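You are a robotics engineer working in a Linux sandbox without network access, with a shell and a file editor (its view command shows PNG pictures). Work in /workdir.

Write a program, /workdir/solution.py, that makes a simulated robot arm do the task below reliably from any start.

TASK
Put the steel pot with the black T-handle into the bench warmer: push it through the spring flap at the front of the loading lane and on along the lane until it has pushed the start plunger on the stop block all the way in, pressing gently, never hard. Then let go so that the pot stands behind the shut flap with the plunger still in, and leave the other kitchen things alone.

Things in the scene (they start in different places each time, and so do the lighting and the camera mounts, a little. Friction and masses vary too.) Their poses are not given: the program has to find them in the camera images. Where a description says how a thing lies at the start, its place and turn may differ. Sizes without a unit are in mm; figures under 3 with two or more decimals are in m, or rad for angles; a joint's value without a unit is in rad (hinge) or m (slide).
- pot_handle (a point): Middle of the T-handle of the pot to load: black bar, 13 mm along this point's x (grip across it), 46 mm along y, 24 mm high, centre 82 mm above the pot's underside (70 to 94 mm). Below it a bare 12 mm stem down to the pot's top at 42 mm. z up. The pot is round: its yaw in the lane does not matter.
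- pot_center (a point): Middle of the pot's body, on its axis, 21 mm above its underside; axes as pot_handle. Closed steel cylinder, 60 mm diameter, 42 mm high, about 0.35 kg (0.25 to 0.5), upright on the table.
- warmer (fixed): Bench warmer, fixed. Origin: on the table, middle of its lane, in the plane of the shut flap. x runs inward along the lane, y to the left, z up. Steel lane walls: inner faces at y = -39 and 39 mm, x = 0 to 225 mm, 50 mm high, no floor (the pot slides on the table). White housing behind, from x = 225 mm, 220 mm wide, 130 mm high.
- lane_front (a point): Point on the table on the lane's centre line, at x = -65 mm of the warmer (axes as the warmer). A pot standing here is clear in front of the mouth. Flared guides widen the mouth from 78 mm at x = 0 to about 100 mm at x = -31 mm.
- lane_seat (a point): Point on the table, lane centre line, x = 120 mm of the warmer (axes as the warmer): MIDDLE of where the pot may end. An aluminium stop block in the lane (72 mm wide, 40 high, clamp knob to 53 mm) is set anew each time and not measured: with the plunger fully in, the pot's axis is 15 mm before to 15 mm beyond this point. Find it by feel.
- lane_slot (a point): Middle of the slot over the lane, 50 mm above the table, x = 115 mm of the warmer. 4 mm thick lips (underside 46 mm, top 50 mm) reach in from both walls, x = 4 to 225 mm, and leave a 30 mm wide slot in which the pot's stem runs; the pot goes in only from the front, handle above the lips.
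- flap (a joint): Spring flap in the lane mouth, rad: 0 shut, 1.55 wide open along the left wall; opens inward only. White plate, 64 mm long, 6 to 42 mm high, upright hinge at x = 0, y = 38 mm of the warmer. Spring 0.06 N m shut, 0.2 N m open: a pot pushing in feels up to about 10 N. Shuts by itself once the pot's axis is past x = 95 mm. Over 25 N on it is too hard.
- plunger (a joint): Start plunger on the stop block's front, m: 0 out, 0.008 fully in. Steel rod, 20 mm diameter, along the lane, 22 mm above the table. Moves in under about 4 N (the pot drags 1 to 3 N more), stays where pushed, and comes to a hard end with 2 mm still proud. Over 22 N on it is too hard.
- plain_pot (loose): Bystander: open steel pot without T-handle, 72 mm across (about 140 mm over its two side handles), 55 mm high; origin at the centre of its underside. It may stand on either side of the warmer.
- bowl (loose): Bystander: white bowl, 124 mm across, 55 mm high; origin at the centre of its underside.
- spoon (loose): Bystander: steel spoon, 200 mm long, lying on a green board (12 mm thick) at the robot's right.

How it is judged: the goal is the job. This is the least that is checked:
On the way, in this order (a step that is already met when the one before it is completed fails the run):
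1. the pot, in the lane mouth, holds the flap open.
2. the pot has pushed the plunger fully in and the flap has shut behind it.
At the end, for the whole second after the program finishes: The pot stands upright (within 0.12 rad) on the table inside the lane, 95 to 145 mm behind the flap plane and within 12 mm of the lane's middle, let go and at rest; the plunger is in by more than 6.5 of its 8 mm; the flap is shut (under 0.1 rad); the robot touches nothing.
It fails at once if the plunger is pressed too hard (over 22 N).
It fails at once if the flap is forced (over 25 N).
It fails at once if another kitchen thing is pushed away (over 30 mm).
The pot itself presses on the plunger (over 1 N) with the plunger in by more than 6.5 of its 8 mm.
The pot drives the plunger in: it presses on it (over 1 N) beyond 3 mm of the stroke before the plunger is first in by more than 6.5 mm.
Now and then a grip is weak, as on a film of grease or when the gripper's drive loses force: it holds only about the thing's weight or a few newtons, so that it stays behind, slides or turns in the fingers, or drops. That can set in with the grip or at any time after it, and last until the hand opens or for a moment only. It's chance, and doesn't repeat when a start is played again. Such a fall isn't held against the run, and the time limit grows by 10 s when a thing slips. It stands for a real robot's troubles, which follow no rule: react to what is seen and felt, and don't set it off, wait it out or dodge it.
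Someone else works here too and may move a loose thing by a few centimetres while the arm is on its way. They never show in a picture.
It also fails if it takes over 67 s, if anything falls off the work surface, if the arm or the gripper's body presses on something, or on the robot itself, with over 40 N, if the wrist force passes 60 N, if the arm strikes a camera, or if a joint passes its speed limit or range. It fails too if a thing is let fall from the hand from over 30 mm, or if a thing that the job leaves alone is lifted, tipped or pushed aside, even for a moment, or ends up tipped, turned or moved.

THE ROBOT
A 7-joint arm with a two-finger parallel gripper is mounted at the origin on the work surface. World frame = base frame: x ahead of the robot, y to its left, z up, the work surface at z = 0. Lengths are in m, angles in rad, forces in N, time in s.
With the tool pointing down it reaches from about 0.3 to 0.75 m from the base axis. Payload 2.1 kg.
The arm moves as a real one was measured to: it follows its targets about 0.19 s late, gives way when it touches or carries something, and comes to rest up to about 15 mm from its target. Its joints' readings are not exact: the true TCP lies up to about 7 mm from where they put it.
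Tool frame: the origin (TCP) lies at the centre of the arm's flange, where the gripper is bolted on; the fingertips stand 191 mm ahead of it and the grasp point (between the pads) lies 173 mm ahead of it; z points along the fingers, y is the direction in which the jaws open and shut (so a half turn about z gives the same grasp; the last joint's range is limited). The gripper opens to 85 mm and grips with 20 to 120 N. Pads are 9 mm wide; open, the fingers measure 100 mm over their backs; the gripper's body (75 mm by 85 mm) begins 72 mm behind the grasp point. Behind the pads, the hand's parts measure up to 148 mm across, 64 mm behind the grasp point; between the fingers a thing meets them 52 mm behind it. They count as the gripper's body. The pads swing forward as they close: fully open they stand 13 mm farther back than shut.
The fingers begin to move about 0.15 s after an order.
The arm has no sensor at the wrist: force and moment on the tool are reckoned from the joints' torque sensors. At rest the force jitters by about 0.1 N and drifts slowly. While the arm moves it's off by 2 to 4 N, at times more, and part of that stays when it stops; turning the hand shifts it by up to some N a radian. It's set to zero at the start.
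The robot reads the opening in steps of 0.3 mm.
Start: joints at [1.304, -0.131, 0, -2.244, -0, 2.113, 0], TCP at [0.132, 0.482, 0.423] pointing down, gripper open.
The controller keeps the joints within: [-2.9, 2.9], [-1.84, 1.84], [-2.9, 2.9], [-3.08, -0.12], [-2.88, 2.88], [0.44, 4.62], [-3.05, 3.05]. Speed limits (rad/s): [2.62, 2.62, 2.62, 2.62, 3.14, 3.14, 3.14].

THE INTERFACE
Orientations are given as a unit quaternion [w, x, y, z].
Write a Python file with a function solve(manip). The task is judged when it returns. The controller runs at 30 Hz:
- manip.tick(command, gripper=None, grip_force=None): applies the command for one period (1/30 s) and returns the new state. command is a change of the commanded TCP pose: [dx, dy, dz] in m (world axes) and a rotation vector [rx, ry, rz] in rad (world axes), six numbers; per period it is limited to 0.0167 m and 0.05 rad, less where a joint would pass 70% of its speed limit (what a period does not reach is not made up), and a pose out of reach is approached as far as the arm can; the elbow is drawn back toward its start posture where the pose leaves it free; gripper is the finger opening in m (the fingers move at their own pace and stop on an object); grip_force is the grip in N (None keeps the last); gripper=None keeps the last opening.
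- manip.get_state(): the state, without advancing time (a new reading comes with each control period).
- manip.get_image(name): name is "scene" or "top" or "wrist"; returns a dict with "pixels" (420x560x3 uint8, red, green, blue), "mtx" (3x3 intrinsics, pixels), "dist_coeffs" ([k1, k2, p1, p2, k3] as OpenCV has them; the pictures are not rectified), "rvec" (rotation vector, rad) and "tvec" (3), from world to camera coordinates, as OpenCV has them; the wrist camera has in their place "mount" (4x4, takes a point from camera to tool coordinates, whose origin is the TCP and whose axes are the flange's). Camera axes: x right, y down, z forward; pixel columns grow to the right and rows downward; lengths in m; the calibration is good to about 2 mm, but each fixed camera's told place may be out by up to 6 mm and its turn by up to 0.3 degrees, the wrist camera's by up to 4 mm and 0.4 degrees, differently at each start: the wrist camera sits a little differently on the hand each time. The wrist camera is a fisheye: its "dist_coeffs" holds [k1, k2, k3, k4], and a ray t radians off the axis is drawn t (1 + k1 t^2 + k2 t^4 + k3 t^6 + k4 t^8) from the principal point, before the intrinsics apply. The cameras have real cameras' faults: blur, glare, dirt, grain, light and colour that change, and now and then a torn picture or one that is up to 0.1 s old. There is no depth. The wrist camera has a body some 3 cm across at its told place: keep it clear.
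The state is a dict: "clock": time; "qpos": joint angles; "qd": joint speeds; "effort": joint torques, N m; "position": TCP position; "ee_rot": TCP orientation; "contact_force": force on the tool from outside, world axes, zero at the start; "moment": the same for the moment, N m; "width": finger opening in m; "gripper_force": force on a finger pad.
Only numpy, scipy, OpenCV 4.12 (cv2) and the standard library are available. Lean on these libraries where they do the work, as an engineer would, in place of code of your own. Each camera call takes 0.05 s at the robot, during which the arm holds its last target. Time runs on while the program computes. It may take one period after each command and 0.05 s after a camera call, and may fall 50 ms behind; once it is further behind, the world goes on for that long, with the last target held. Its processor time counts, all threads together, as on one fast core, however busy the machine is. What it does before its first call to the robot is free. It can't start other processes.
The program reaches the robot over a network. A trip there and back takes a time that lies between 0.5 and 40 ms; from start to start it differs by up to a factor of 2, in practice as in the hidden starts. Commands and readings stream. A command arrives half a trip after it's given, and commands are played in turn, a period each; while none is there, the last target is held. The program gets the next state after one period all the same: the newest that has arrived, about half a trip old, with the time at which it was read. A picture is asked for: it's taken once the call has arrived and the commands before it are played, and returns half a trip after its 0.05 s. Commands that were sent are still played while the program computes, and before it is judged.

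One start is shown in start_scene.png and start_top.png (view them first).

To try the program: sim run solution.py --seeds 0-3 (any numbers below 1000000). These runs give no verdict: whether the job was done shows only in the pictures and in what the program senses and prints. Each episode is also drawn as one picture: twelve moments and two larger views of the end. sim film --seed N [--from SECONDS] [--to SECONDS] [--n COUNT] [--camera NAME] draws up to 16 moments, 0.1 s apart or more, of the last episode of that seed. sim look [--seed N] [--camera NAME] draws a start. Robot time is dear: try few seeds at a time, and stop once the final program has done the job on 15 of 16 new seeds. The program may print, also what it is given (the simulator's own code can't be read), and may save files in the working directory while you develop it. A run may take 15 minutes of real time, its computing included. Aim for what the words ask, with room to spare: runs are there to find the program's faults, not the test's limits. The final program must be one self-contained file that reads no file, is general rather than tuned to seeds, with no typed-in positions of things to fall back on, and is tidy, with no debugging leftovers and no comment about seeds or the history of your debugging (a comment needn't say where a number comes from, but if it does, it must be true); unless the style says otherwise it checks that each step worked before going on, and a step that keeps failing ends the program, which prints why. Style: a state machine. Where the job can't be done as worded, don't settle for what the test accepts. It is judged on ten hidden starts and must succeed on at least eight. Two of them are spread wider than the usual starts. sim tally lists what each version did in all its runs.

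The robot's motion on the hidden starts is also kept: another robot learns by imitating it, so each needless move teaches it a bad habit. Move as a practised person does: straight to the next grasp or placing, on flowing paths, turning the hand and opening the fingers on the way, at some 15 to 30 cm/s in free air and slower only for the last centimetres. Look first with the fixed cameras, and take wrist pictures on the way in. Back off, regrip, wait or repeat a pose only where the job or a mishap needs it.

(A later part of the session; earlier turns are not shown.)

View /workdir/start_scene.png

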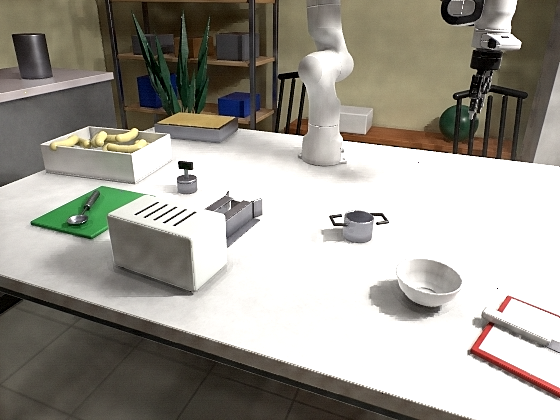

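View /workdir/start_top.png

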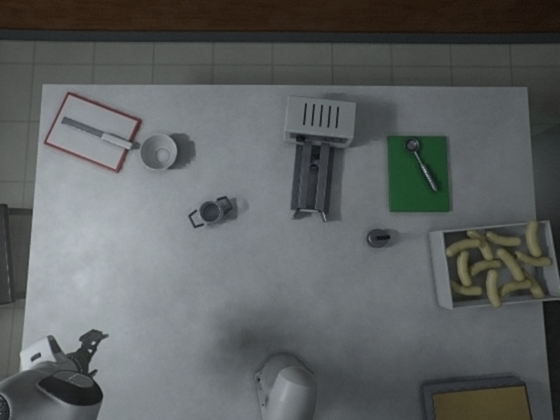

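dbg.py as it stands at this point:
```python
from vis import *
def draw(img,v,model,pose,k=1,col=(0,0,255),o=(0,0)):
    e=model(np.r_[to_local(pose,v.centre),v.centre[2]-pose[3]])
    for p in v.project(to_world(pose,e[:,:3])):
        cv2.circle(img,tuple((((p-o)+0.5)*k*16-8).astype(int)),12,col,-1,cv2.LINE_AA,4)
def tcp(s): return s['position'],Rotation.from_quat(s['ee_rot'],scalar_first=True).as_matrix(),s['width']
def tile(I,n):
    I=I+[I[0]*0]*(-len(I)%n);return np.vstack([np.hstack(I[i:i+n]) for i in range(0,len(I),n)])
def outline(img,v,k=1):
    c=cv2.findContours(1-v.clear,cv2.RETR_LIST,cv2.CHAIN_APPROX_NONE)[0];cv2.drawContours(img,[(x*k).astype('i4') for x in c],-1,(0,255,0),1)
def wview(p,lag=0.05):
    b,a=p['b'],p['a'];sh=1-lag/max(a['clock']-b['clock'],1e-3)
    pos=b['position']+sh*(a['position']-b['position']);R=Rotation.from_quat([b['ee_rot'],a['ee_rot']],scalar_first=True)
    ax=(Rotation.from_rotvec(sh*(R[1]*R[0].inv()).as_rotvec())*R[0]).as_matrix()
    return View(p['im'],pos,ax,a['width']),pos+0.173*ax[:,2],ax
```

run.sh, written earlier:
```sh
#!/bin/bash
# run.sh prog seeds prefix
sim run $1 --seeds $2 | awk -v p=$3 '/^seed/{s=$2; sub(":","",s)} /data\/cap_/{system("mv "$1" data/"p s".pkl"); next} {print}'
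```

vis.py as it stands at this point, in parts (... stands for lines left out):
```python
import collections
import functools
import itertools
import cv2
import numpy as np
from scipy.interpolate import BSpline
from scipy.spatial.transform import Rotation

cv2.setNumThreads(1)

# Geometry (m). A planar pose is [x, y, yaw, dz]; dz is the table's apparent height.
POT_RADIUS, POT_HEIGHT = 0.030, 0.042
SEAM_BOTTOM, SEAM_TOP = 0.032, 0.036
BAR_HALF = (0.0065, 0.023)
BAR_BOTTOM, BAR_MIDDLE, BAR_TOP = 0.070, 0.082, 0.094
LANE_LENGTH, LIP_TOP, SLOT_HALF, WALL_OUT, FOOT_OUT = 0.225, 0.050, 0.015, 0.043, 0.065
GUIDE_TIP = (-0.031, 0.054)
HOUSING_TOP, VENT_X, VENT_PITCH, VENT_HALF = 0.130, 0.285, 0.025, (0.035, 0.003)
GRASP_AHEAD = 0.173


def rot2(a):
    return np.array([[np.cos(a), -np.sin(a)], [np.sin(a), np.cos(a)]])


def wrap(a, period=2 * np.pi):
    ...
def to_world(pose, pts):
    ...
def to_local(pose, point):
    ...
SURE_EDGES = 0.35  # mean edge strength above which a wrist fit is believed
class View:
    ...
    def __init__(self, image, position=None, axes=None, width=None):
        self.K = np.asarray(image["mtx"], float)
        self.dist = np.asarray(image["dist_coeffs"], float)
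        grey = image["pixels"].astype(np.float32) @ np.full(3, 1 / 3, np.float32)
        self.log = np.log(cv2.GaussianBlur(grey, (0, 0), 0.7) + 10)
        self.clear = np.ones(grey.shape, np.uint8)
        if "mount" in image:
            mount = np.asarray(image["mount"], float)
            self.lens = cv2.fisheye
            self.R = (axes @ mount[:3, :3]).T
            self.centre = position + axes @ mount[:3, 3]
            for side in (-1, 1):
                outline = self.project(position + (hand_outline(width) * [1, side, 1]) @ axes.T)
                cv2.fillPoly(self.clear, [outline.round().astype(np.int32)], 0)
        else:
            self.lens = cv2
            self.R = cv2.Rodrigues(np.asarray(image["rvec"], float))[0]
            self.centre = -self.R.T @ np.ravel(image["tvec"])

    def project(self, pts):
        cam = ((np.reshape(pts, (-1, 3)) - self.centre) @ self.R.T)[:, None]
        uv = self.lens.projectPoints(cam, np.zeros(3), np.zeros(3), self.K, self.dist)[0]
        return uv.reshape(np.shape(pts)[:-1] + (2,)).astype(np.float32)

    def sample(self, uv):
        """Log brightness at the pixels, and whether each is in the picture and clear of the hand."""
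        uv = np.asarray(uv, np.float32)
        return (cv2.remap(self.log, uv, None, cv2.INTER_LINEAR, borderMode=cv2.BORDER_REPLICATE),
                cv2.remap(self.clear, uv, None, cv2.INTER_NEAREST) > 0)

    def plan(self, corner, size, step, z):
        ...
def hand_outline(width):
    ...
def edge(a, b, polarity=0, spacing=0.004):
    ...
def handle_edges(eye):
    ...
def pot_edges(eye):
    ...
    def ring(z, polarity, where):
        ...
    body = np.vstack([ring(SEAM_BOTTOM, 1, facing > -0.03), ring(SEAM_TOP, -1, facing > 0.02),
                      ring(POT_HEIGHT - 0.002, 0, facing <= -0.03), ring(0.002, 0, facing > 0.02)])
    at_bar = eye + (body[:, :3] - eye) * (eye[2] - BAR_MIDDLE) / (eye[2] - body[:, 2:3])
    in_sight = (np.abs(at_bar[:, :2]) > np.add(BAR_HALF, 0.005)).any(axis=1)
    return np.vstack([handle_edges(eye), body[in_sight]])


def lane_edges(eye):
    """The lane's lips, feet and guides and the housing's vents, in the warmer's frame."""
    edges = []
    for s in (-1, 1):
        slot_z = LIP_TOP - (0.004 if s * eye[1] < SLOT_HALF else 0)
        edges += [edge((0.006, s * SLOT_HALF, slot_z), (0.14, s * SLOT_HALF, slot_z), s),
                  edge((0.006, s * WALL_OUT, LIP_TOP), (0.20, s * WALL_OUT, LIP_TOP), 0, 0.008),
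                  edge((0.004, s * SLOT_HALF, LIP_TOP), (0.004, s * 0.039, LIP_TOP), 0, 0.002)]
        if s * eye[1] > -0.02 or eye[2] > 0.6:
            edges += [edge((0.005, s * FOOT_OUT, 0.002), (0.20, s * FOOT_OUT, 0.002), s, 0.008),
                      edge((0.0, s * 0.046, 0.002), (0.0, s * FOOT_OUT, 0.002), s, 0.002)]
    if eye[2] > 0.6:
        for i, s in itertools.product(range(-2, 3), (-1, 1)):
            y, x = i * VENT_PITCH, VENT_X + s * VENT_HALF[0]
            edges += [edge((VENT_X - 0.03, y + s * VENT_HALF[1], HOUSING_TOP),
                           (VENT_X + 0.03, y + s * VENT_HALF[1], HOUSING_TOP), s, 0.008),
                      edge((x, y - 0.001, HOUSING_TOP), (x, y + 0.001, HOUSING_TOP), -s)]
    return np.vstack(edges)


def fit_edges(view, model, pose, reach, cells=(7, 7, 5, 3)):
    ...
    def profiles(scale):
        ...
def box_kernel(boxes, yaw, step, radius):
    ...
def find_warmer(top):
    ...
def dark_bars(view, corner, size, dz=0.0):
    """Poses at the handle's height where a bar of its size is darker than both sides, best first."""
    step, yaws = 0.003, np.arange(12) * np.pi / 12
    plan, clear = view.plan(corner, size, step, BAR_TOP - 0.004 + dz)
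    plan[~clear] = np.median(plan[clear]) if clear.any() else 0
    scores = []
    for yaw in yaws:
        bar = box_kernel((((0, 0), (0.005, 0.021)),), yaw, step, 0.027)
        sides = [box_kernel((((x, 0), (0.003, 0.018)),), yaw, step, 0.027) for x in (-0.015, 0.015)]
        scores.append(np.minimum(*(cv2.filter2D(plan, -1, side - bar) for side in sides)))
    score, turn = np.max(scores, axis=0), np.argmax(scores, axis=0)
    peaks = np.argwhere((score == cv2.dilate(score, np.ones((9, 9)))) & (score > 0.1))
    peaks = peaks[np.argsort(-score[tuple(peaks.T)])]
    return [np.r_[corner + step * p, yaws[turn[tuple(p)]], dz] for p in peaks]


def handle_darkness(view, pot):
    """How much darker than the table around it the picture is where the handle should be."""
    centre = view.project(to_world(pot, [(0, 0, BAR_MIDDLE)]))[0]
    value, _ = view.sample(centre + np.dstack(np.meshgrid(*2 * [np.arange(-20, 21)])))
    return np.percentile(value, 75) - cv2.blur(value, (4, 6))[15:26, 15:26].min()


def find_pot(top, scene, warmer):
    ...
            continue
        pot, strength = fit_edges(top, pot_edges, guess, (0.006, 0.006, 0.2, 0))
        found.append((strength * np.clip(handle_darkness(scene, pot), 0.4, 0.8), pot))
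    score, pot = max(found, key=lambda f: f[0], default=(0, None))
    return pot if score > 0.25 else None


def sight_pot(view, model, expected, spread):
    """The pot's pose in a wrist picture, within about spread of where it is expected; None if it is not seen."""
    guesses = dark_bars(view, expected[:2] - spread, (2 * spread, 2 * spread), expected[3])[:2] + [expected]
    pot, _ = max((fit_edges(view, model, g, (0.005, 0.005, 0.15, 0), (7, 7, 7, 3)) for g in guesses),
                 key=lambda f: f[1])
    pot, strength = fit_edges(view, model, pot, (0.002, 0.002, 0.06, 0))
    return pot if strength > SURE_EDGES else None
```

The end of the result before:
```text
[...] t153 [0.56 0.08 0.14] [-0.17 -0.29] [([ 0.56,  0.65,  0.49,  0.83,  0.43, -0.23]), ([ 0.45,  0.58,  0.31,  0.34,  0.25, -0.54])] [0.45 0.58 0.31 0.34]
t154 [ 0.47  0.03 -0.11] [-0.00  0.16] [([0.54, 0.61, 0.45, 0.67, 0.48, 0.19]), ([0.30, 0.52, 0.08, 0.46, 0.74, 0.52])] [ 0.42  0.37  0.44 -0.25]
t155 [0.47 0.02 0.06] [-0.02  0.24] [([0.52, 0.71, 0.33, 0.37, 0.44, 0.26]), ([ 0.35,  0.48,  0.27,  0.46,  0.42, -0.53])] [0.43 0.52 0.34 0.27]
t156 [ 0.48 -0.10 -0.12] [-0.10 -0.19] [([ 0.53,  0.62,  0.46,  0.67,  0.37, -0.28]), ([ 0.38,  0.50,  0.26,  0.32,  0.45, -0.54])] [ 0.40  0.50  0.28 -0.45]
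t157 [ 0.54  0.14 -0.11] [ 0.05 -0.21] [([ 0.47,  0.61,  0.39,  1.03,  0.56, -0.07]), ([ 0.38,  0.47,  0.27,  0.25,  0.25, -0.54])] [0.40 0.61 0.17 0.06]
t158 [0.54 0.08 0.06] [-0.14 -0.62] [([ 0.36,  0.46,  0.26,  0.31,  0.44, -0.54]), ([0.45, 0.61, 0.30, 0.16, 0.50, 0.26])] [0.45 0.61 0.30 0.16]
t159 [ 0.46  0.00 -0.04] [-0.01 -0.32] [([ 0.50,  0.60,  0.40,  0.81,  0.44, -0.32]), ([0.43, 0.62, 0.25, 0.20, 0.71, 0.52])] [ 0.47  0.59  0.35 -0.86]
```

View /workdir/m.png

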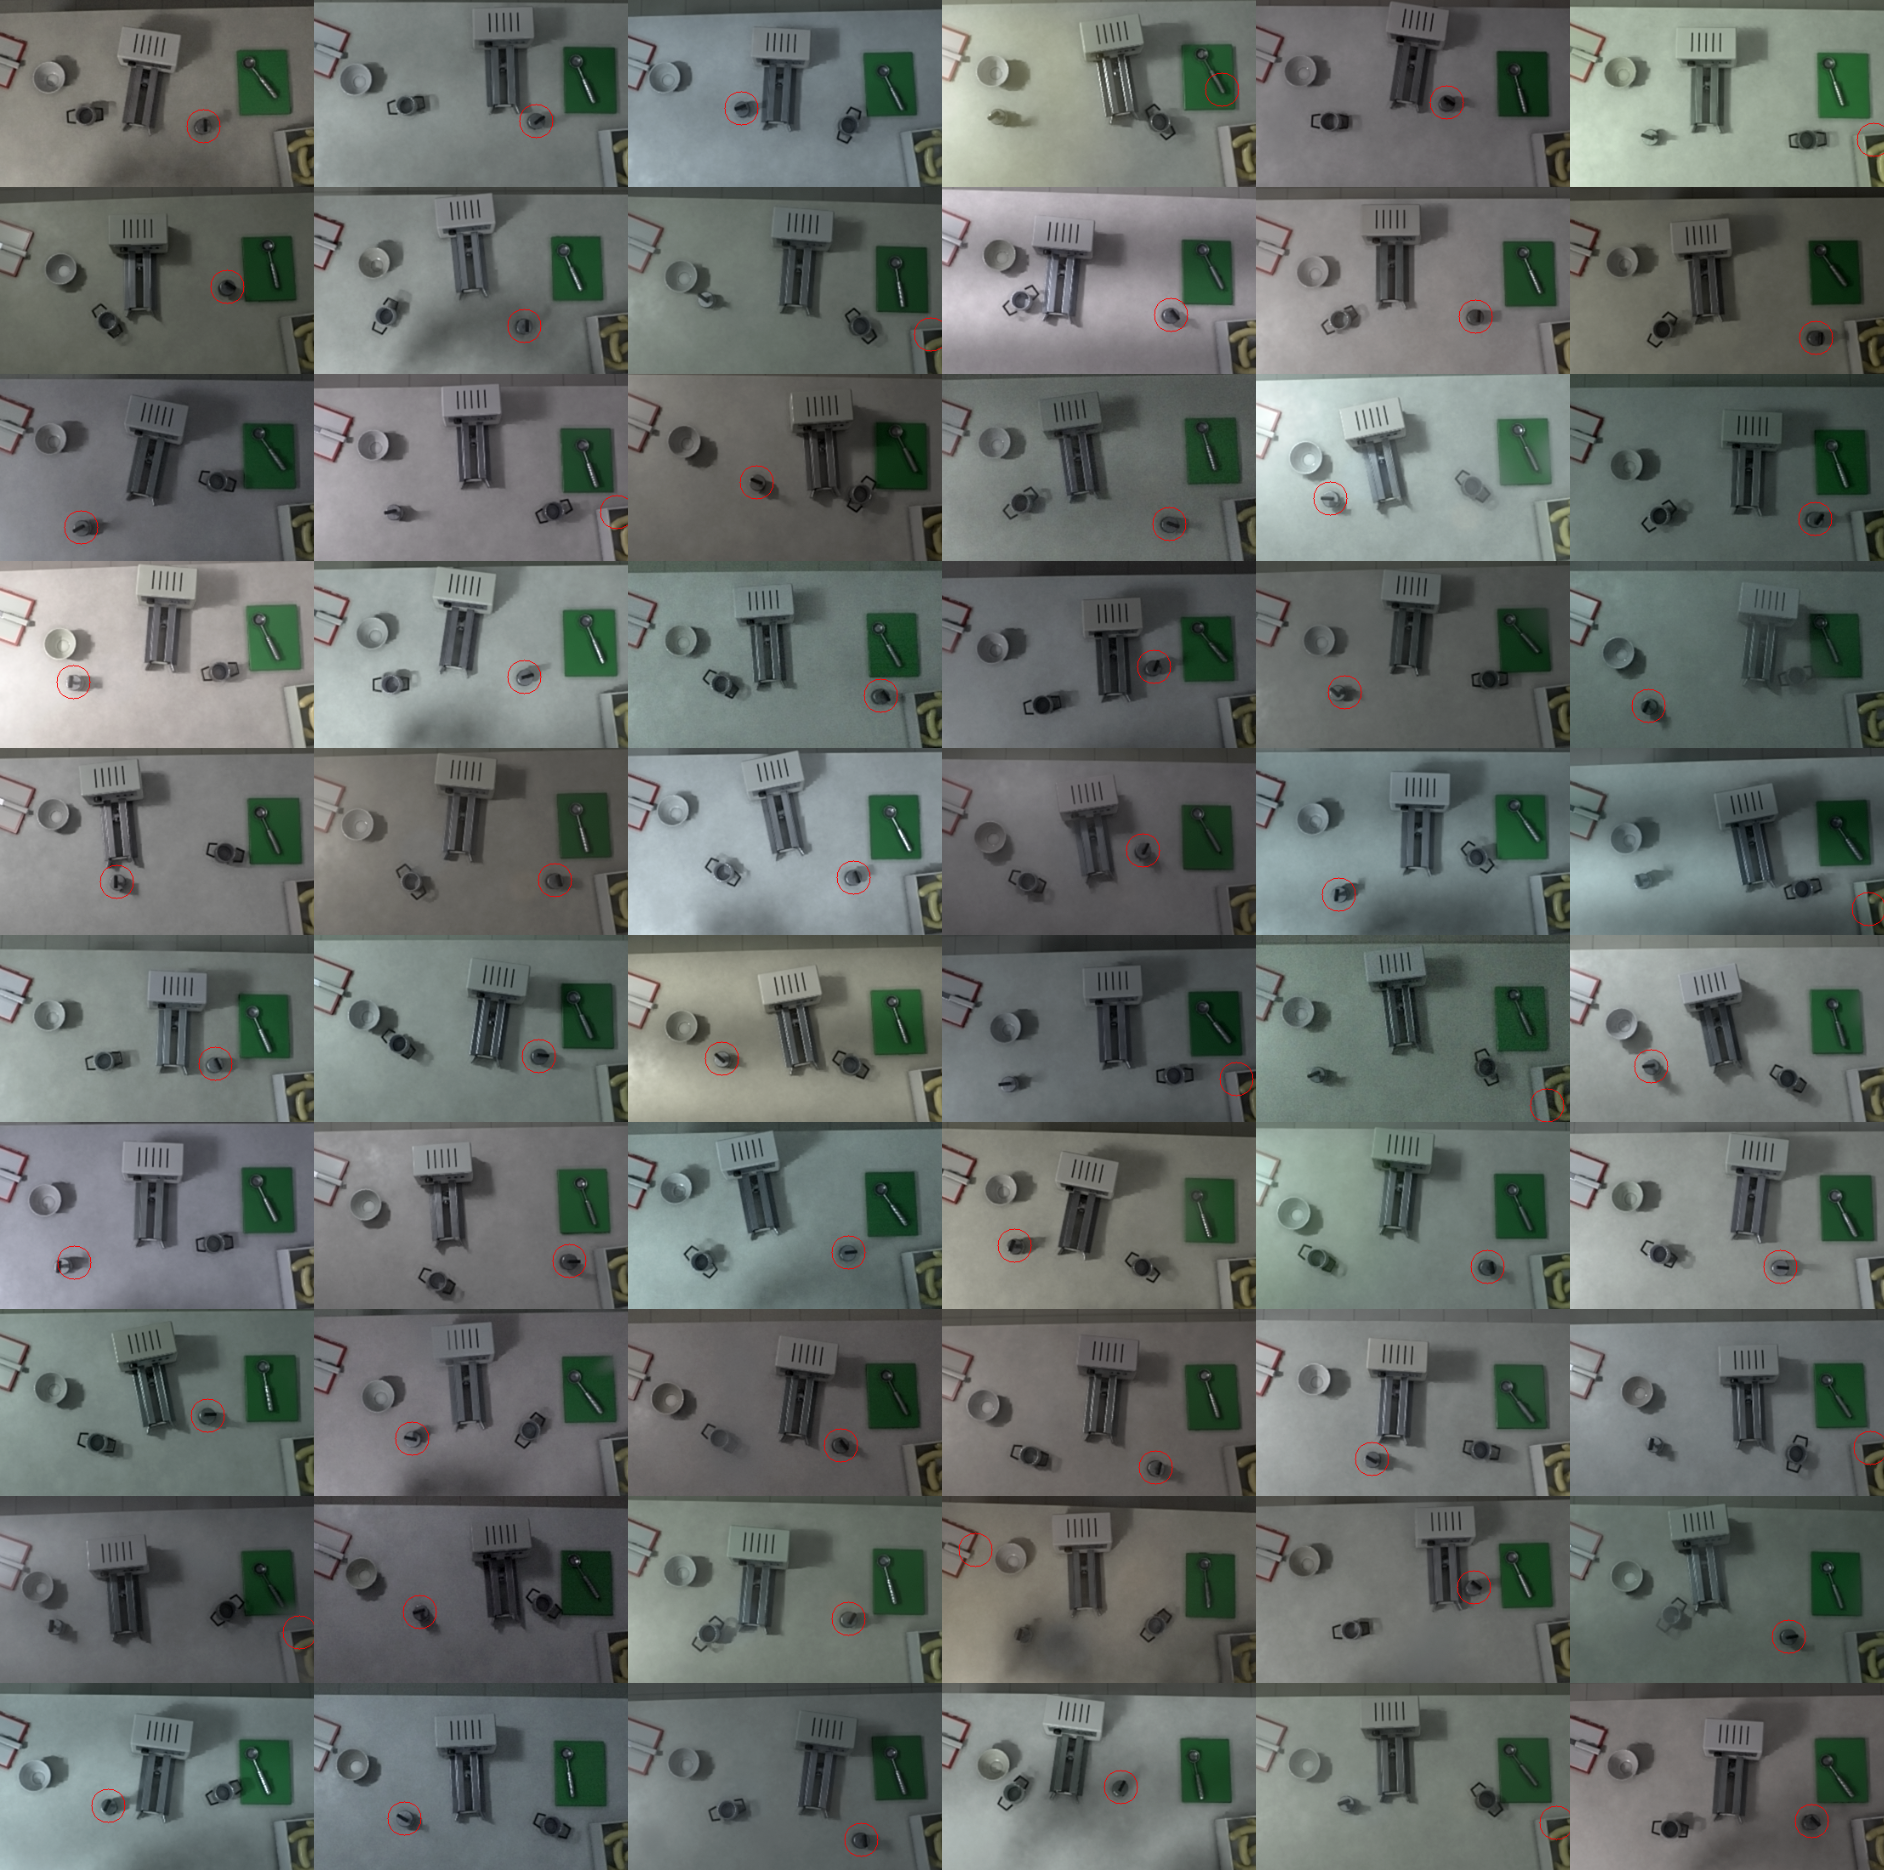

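```bash
cd /workdir; for s in 103 105 108 112-114 116 118 121-122 124 129 131 133-134 136-137 147-149 151-152 158; do ./run.sh cap.py $s s >/dev/null; done; ls data | wc -l
cat > v12.py <<'E'
import pickle,sys,glob
from dbg import *
I=[]
for s in (103,108,118,121,122,129,136,137,148,151,152,124):
    d=pickle.load(open(f'data/s{s}.pkl','rb'))
    I.append(np.hstack([cv2.resize(d['top']['pixels'][90:290,120:420,::-1],None,fx=1.4,fy=1.4),cv2.resize(d['scene']['pixels'][120:320,120:480,::-1],None,fx=1.4,fy=1.4)]))
cv2.imwrite('m.png',tile(I,2))
E
python3 v12.py
```

View /workdir/m.png

```text
50
```

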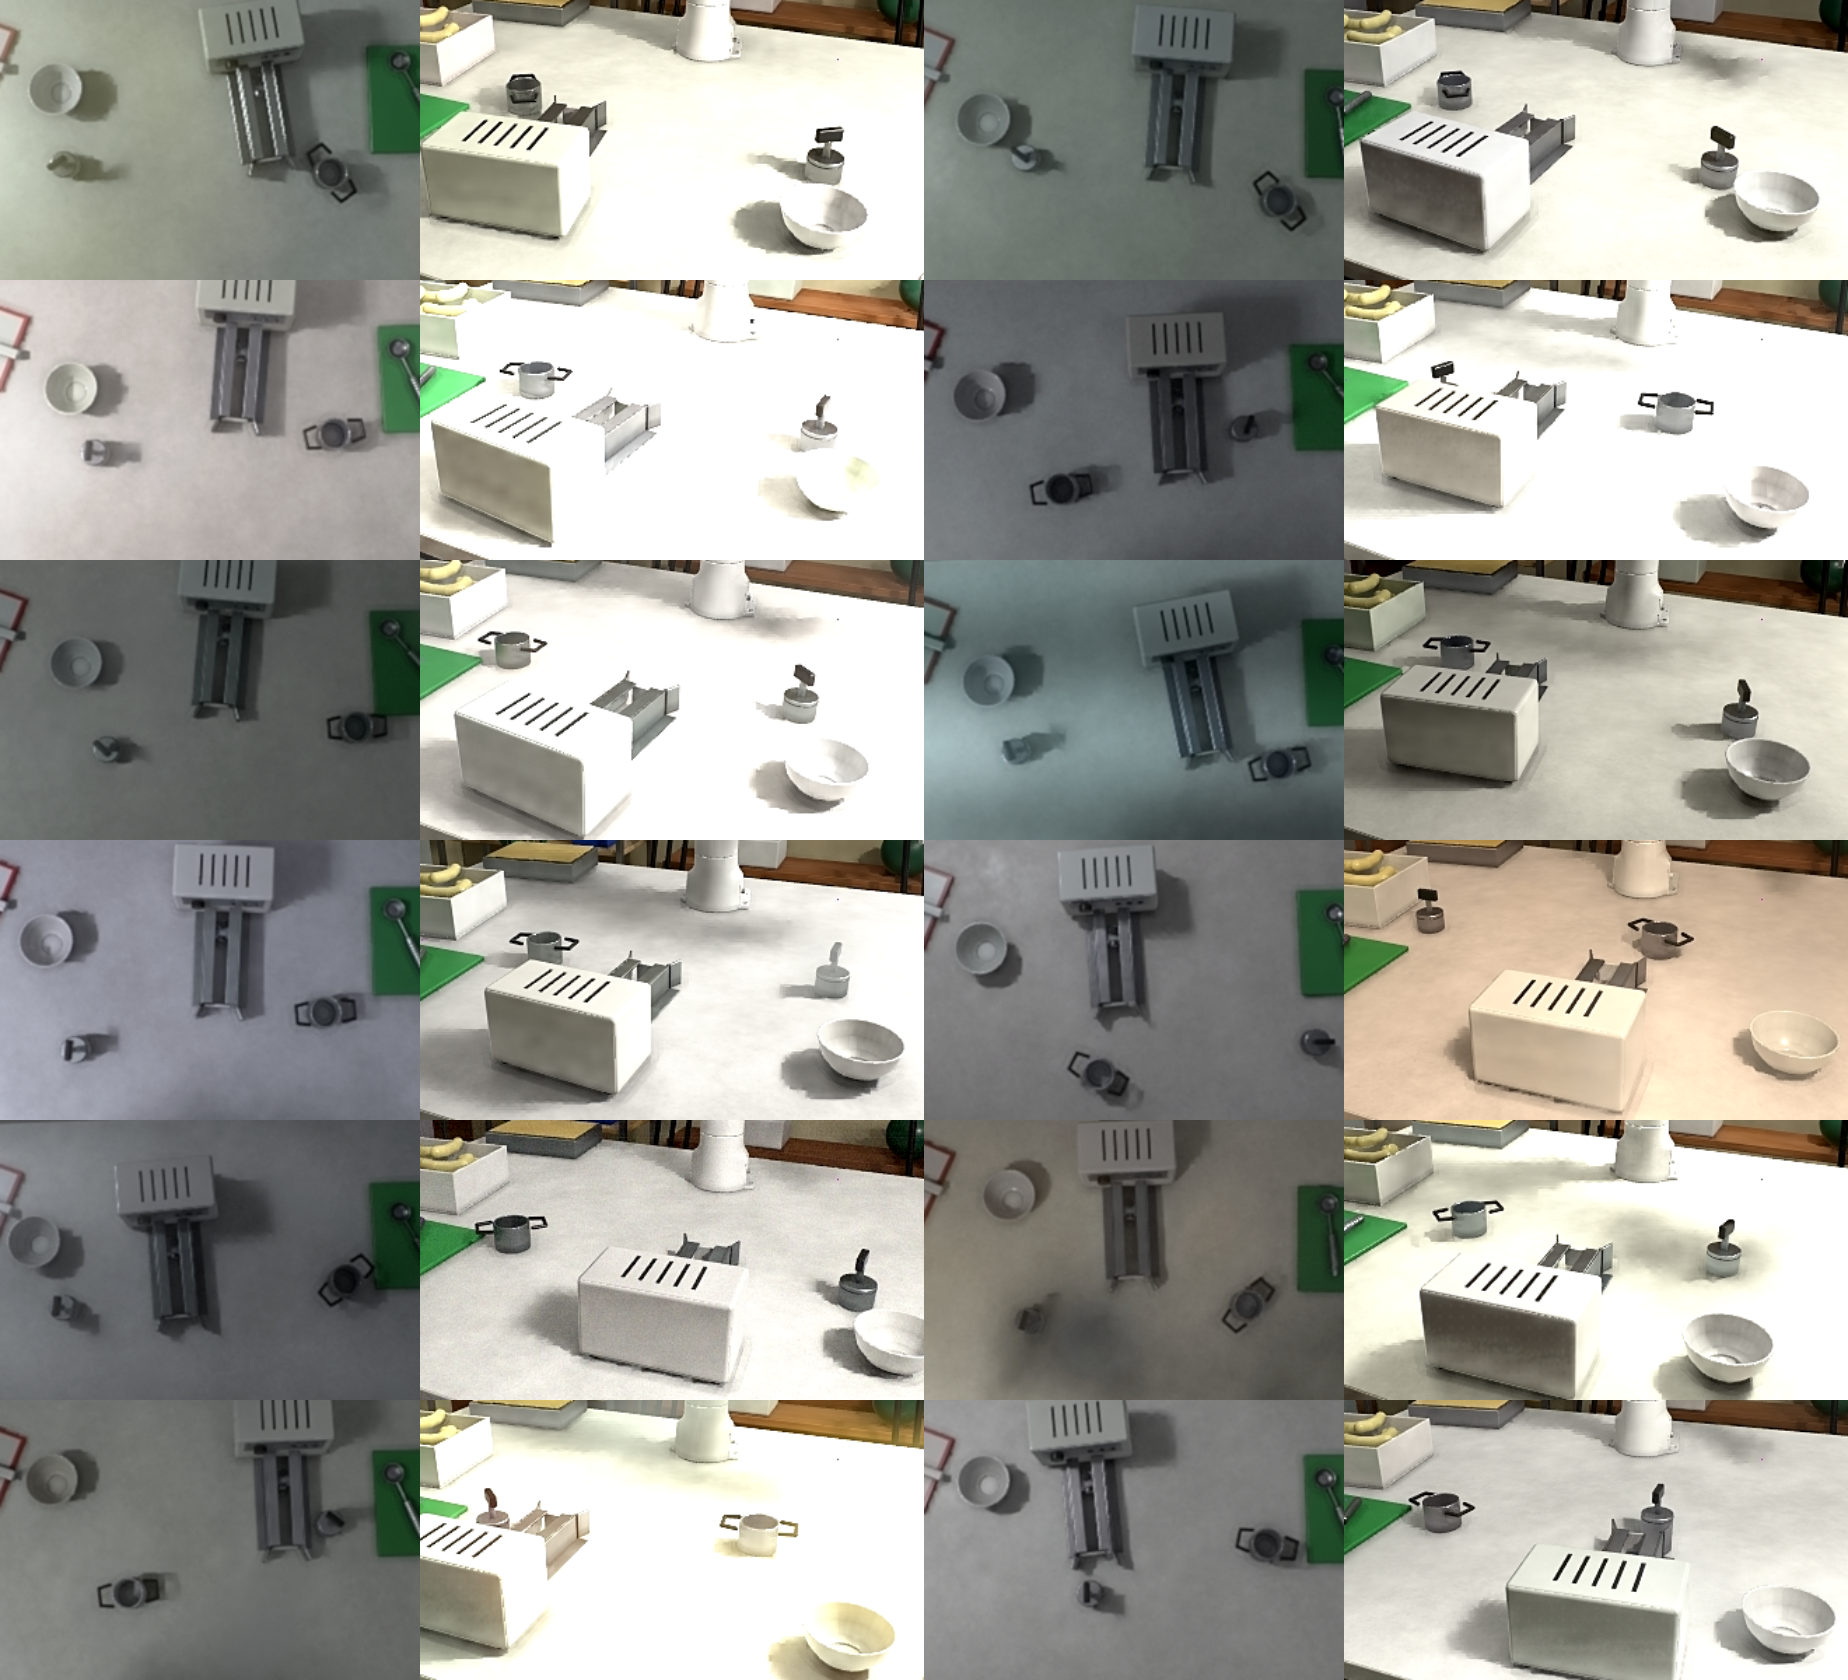

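```bash
cd /workdir; python3 - <<'E'
s=open('vis.py').read()
def R(a,b):
    global s
    assert a in s,a
    s=s.replace(a,b)
R('''def lane_edges(eye):''','''def pot_side_edges(eye):
    """The pot as seen from low down, with the sides of its stem and body."""
    left = np.array([-eye[1], eye[0]]) / np.linalg.norm(eye[:2])
    sides = [edge((*s * radius * left, low), (*s * radius * left, high), -s, 0.002) for s in (-1, 1)
             for radius, low, high in ((STEM_RADIUS, POT_HEIGHT + 0.006, BAR_BOTTOM), (POT_RADIUS, 0.004, POT_HEIGHT))]
    return np.vstack([pot_edges(eye), *sides])


def lane_edges(eye):''')
R("POT_RADIUS, POT_HEIGHT = 0.030, 0.042","POT_RADIUS, POT_HEIGHT, STEM_RADIUS = 0.030, 0.042, 0.006")
R("GRASP_AHEAD =","HOUSING_BOX = ((LANE_LENGTH, 0.345), (-0.11, 0.11), (0, HOUSING_TOP))\nPLAIN_RADIUS, PLAIN_REACH, BOWL_RADIUS, RIM_HEIGHT = 0.036, 0.070, 0.062, 0.055\nGRASP_AHEAD =")
R('''                outline = self.project(position + (hand_outline(width) * [1, side, 1]) @ axes.T)
                cv2.fillPoly(self.clear, [outline.round().astype(np.int32)], 0)
''','''                self.hide(self.project(position + (hand_outline(width) * [1, side, 1]) @ axes.T))
''')
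R('''    def project(self, pts):''','''    def hide(self, outline):
        cv2.fillPoly(self.clear, [outline.round().astype(np.int32)], 0)

    def project(self, pts):''')
R("is in the picture and clear of the hand","is in the picture and not hidden")
R("(score > 0.1)","(score > 0.04)")
a=s.index("def handle_darkness");b=s.index("def sight_pot")
s=s[:a]+'''def on_warmer(warmer, point):
    x, y = to_local(warmer, point)
    return x > 0 and abs(y) < (0.07 if x < LANE_LENGTH - 0.03 else 0.13)


def find_pots(top, scene, warmer):
    """Poses at which both fixed cameras see something like the T-handle pot, best first."""
    scene.hide(cv2.convexHull(scene.project(to_world(warmer, list(itertools.product(*HOUSING_BOX))))))
    found = []
    for guess in dark_bars(top, np.array([0.22, -0.50]), (0.53, 1.0))[:40]:
        if on_warmer(warmer, guess):
            continue
        pot, above = fit_edges(top, pot_edges, guess, (0.008, 0.008, 0.25, 0), (7, 7, 3, 3))
        if above > 0.22:
            _, beside = fit_edges(scene, pot_side_edges, pot, (0.016, 0.016, 0.1, 0), (9, 9, 3, 3))
            in_sight = scene.sample(scene.project(to_world(pot, [[(0, 0, BAR_BOTTOM)]])))[1].all()
            found.append(((above + beside) / 2 if in_sight else above - 0.05, pot,above,beside))
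    return sorted(found,key=lambda f:-f[0])


def find_bystanders(top, warmer, pot):
    """The plain pot and the bowl, found by their rims, as discs [x, y, radius] in the warmer's frame."""
    corner, step = np.array([0.15, -0.50]), 0.003
    plan, _ = top.plan(corner, (0.67, 1.0), step, RIM_HEIGHT)
    slope = cv2.Sobel(plan, -1, 0, 1) + 1j * cv2.Sobel(plan, -1, 1, 0)
    slope = (slope / (np.abs(slope) + 0.2)) ** 2  # doubled angles: either polarity of an edge counts
    cells = corner + step * np.dstack(np.indices(plan.shape))
    x, y = np.moveaxis((cells - warmer[:2]) @ rot2(warmer[2]), 2, 0)
    free = (np.linalg.norm(cells - pot[:2], axis=2) > 0.05) & ((x < -0.03) | (np.abs(y) > 0.08))

    def rim(radius):
        g = np.arange(-24, 25) * step
        offset = g[:, None] + 1j * g + 1e-9
        ring = np.exp(-0.5 * ((np.abs(offset) - radius) / 0.002) ** 2)
        kernel = (offset / np.abs(offset)) ** 2 * ring / ring.sum()
        score = cv2.filter2D(slope.real, -1, kernel.real) + cv2.filter2D(slope.imag, -1, kernel.imag)
        cell = np.unravel_index((score * free).argmax(), score.shape)
        return cells[cell],score[cell]

    (plain,s1), (bowl,s2) = rim(PLAIN_RADIUS), rim(BOWL_RADIUS)
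    bar = np.array([(s * (PLAIN_REACH - 0.003), v, RIM_HEIGHT - 0.006) for s in (-1, 1) for v in np.linspace(-0.014, 0.014, 5)])
    yaws = np.arange(24) * np.pi / 24
    shade, _ = top.sample(top.project(np.array([to_world(np.r_[plain, a, 0], bar) for a in yaws])))
    handle = (PLAIN_REACH - 0.018) * rot2(yaws[shade.mean(axis=1).argmin()])[:, 0]
    discs = [(plain, PLAIN_RADIUS), (plain + handle, 0.025), (plain - handle, 0.025), (bowl, BOWL_RADIUS)]
    print(round(s1,2),round(s2,2),end=' ')
    return np.array([np.r_[to_local(warmer, centre), radius] for centre, radius in discs])


'''+s[b:]
open('vis.py','w').write(s)
E
cat > v13.py <<'E'
import pickle,sys,glob,time
from dbg import *
np.set_printoptions(precision=2,suppress=True,linewidth=200,floatmode='fixed')
I=[]
for fn in sorted(glob.glob('data/s*.pkl')):
    d=pickle.load(open(fn,'rb'));t=time.time();v=View(d['top']);sc=View(d['scene']);w=find_warmer(v)
    C=find_pots(v,sc,w);B=find_bystanders(v,w,C[0][1]);t=time.time()-t
    o=[c for c in C if np.linalg.norm(c[1][:2]-C[0][1][:2])>0.04]
    print(fn[5:-4],round(t,2),len(C),[np.r_[c[0],c[2],c[3],c[1][:2]] for c in [C[0]]+o[:2]])
    img=d['top']['pixels'][...,::-1].copy()
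    for x,y,r in B:
        a=np.arange(30)*np.pi/15;cv2.polylines(img,[v.project(to_world(w,np.c_[x+r*np.cos(a),y+r*np.sin(a),0*a+.05])).round().astype('i4')],True,(0,255,255))
    u=v.project(to_world(C[0][1],[(0,0,.04)]))[0];cv2.circle(img,tuple(u.astype(int)),18,(0,0,255),1)
    I.append(cv2.putText(img[90:290,100:470].copy(),fn[5:-4],(5,15),0,.5,(0,0,255)))
cv2.imwrite('m.png',tile(I,5))
E
python3 v13.py | sed 's/array//g'
```

View /workdir/m.png

```text
0.44 0.5 s0 0.33 16 [([ 0.61,  0.53,  0.69,  0.53, -0.21]), ([ 0.33,  0.32,  0.33,  0.71, -0.42]), ([ 0.29,  0.35,  0.24,  0.44, -0.51])]
0.5 0.49 s1 0.32 21 [([0.60, 0.49, 0.70, 0.55, 0.23]), ([ 0.36,  0.49,  0.23,  0.46, -0.20]), ([ 0.31,  0.41,  0.21,  0.46, -0.25])]
0.55 0.51 s10 0.34 21 [([0.58, 0.54, 0.63, 0.45, 0.24]), ([ 0.35,  0.48,  0.23,  0.49, -0.25]), ([0.30, 0.36, 0.23, 0.48, 0.04])]
0.49 0.45 s103 0.31 17 [([0.51, 0.41, 0.62, 0.51, 0.38]), ([ 0.45,  0.47,  0.42,  0.49, -0.24]), ([ 0.39,  0.39,  0.38,  0.52, -0.22])]
0.55 0.54 s105 0.35 21 [([0.58, 0.50, 0.66, 0.45, 0.30]), ([ 0.37,  0.40,  0.33,  0.45, -0.29]), ([ 0.34,  0.34,  0.34,  0.46, -0.25])]
0.5 0.47 s108 0.33 20 [([0.54, 0.44, 0.64, 0.56, 0.30]), ([ 0.42,  0.44,  0.39,  0.51, -0.26]), ([ 0.40,  0.36,  0.43,  0.52, -0.23])]
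0.42 0.39 s11 0.33 21 [([0.57, 0.47, 0.67, 0.43, 0.15]), ([ 0.32,  0.38,  0.26,  0.49, -0.35]), ([ 0.29,  0.34,  0.00,  0.70, -0.15])]
0.5 0.52 s112 0.32 19 [([0.49, 0.53, 0.46, 0.37, 0.28]), ([ 0.36,  0.48,  0.24,  0.56, -0.24]), ([ 0.32,  0.43,  0.21,  0.55, -0.28])]
0.5 0.5 s113 0.36 23 [([0.57, 0.50, 0.64, 0.46, 0.31]), ([ 0.35,  0.44,  0.26,  0.46, -0.31]), ([ 0.34,  0.46,  0.22,  0.48, -0.34])]
0.45 0.52 s114 0.33 21 [([0.61, 0.57, 0.64, 0.54, 0.10]), ([ 0.34,  0.48,  0.20,  0.51, -0.30]), ([ 0.33,  0.40,  0.25,  0.45, -0.28])]
0.32 0.43 s116 0.27 7 [([0.56, 0.44, 0.69, 0.49, 0.30]), ([ 0.32,  0.26,  0.39,  0.56, -0.17]), ([ 0.23,  0.31,  0.15,  0.43, -0.50])]
0.49 0.46 s118 0.31 20 [([0.45, 0.45, 0.45, 0.50, 0.33]), ([ 0.34,  0.45,  0.22,  0.53, -0.23]), ([ 0.28,  0.35,  0.20,  0.53, -0.24])]
0.42 0.49 s12 0.32 18 [([0.55, 0.54, 0.57, 0.52, 0.22]), ([ 0.35,  0.48,  0.22,  0.49, -0.29]), ([ 0.34,  0.47,  0.22,  0.49, -0.24])]
0.67 0.51 s121 0.29 18 [([ 0.59,  0.55,  0.64,  0.58, -0.23]), ([0.36, 0.52, 0.20, 0.44, 0.20]), ([0.34, 0.49, 0.20, 0.43, 0.25])]
0.52 0.47 s122 0.32 22 [([0.51, 0.45, 0.57, 0.46, 0.29]), ([ 0.34,  0.48,  0.21,  0.50, -0.30]), ([ 0.31,  0.41,  0.20,  0.50, -0.26])]
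0.52 0.51 s124 0.34 24 [([0.58, 0.53, 0.62, 0.47, 0.16]), ([ 0.37,  0.43,  0.31,  0.60, -0.21]), ([0.36, 0.34, 0.39, 0.55, 0.18])]
0.48 0.48 s129 0.29 16 [([0.54, 0.42, 0.65, 0.48, 0.34]), ([ 0.36,  0.45,  0.26,  0.44, -0.27]), ([ 0.33,  0.40,  0.26,  0.43, -0.20])]
0.46 0.49 s13 0.31 20 [([0.58, 0.52, 0.64, 0.45, 0.38]), ([ 0.34,  0.44,  0.24,  0.41, -0.32]), ([ 0.32,  0.38,  0.26,  0.41, -0.32])]
0.63 0.52 s131 0.32 25 [([ 0.62,  0.54,  0.70,  0.49, -0.25]), ([0.35, 0.50, 0.20, 0.54, 0.29]), ([0.34, 0.34, 0.34, 0.58, 0.31])]
0.52 0.53 s133 0.32 22 [([0.56, 0.51, 0.61, 0.43, 0.36]), ([ 0.35,  0.47,  0.24,  0.46, -0.28]), ([ 0.31,  0.37,  0.26,  0.47, -0.24])]
0.58 0.47 s134 0.34 24 [([0.60, 0.52, 0.68, 0.44, 0.34]), ([ 0.43,  0.49,  0.37,  0.46, -0.31]), ([ 0.38,  0.37,  0.40,  0.52, -0.27])]
0.53 0.52 s136 0.31 20 [([0.50, 0.50, 0.49, 0.41, 0.35]), ([ 0.32,  0.46,  0.18,  0.49, -0.23]), ([ 0.30,  0.39,  0.22,  0.49, -0.15])]
0.56 0.48 s137 0.32 20 [([ 0.61,  0.55,  0.68,  0.41, -0.37]), ([0.35, 0.45, 0.25, 0.31, 0.11]), ([0.33, 0.42, 0.25, 0.33, 0.10])]
0.54 0.51 s14 0.3 17 [([0.56, 0.49, 0.63, 0.46, 0.33]), ([ 0.39,  0.51,  0.27,  0.48, -0.26]), ([ 0.33,  0.35,  0.31,  0.46, -0.21])]
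0.54 0.54 s147 0.32 17 [([0.57, 0.48, 0.65, 0.47, 0.28]), ([ 0.32,  0.36,  0.28,  0.46, -0.28]), ([ 0.32,  0.40,  0.23,  0.49, -0.27])]
0.5 0.42 s148 0.34 21 [([0.57, 0.47, 0.68, 0.50, 0.38]), ([ 0.39,  0.52,  0.26,  0.55, -0.28]), ([ 0.37,  0.50,  0.24,  0.58, -0.31])]
0.57 0.51 s149 0.32 22 [([0.61, 0.55, 0.68, 0.52, 0.20]), ([ 0.41,  0.49,  0.34,  0.57, -0.27]), ([ 0.38,  0.43,  0.33,  0.59, -0.24])]
0.44 0.53 s15 0.35 21 [([0.58, 0.49, 0.66, 0.56, 0.27]), ([ 0.36,  0.46,  0.25,  0.52, -0.28]), ([ 0.34,  0.49,  0.20,  0.50, -0.24])]
0.42 0.44 s151 0.33 14 [([0.51, 0.42, 0.61, 0.44, 0.29]), ([ 0.31,  0.37,  0.25,  0.52, -0.26]), ([ 0.29,  0.34,  0.23,  0.48, -0.22])]
0.59 0.51 s152 0.34 20 [([ 0.61,  0.53,  0.69,  0.60, -0.23]), ([0.29, 0.39, 0.20, 0.46, 0.19]), ([0.28, 0.46, 0.10, 0.44, 0.29])]
0.51 0.43 s158 0.33 16 [([0.59, 0.46, 0.71, 0.52, 0.24]), ([ 0.42,  0.40,  0.44,  0.54, -0.29]), ([ 0.41,  0.43,  0.38,  0.51, -0.33])]
0.63 0.51 s2 0.34 22 [([ 0.64,  0.56,  0.73,  0.60, -0.25]), ([0.36, 0.54, 0.19, 0.45, 0.29]), ([ 0.33,  0.43,  0.22,  0.56, -0.03])]
0.58 0.47 s3 0.35 22 [([ 0.58,  0.52,  0.64,  0.49, -0.19]), ([0.35, 0.48, 0.21, 0.55, 0.20]), ([0.31, 0.37, 0.25, 0.58, 0.18])]
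0.55 0.5 s4 0.32 22 [([0.49, 0.46, 0.52, 0.53, 0.26]), ([ 0.39,  0.34,  0.44,  0.52, -0.20]), ([ 0.36,  0.50,  0.23,  0.49, -0.24])]
0.57 0.49 s5 0.3 16 [([ 0.62,  0.53,  0.72,  0.46, -0.10]), ([ 0.34,  0.28,  0.41,  0.67, -0.39]), ([0.32, 0.38, 0.26, 0.41, 0.36])]
0.56 0.5 s6 0.34 17 [([ 0.56,  0.50,  0.63,  0.46, -0.31]), ([0.36, 0.53, 0.19, 0.50, 0.26]), ([0.33, 0.41, 0.24, 0.53, 0.21])]
0.54 0.55 s7 0.35 23 [([0.60, 0.53, 0.67, 0.52, 0.35]), ([ 0.38,  0.50,  0.26,  0.48, -0.27]), ([ 0.33,  0.41,  0.25,  0.46, -0.23])]
0.63 0.5 s8 0.33 21 [([ 0.61,  0.57,  0.64,  0.39, -0.31]), ([0.32, 0.44, 0.20, 0.43, 0.17]), ([0.31, 0.40, 0.23, 0.46, 0.17])]
0.58 0.5 s9 0.36 23 [([ 0.61,  0.51,  0.70,  0.39, -0.23]), ([0.37, 0.51, 0.23, 0.49, 0.30]), ([0.29, 0.34, 0.24, 0.44, 0.31])]
```

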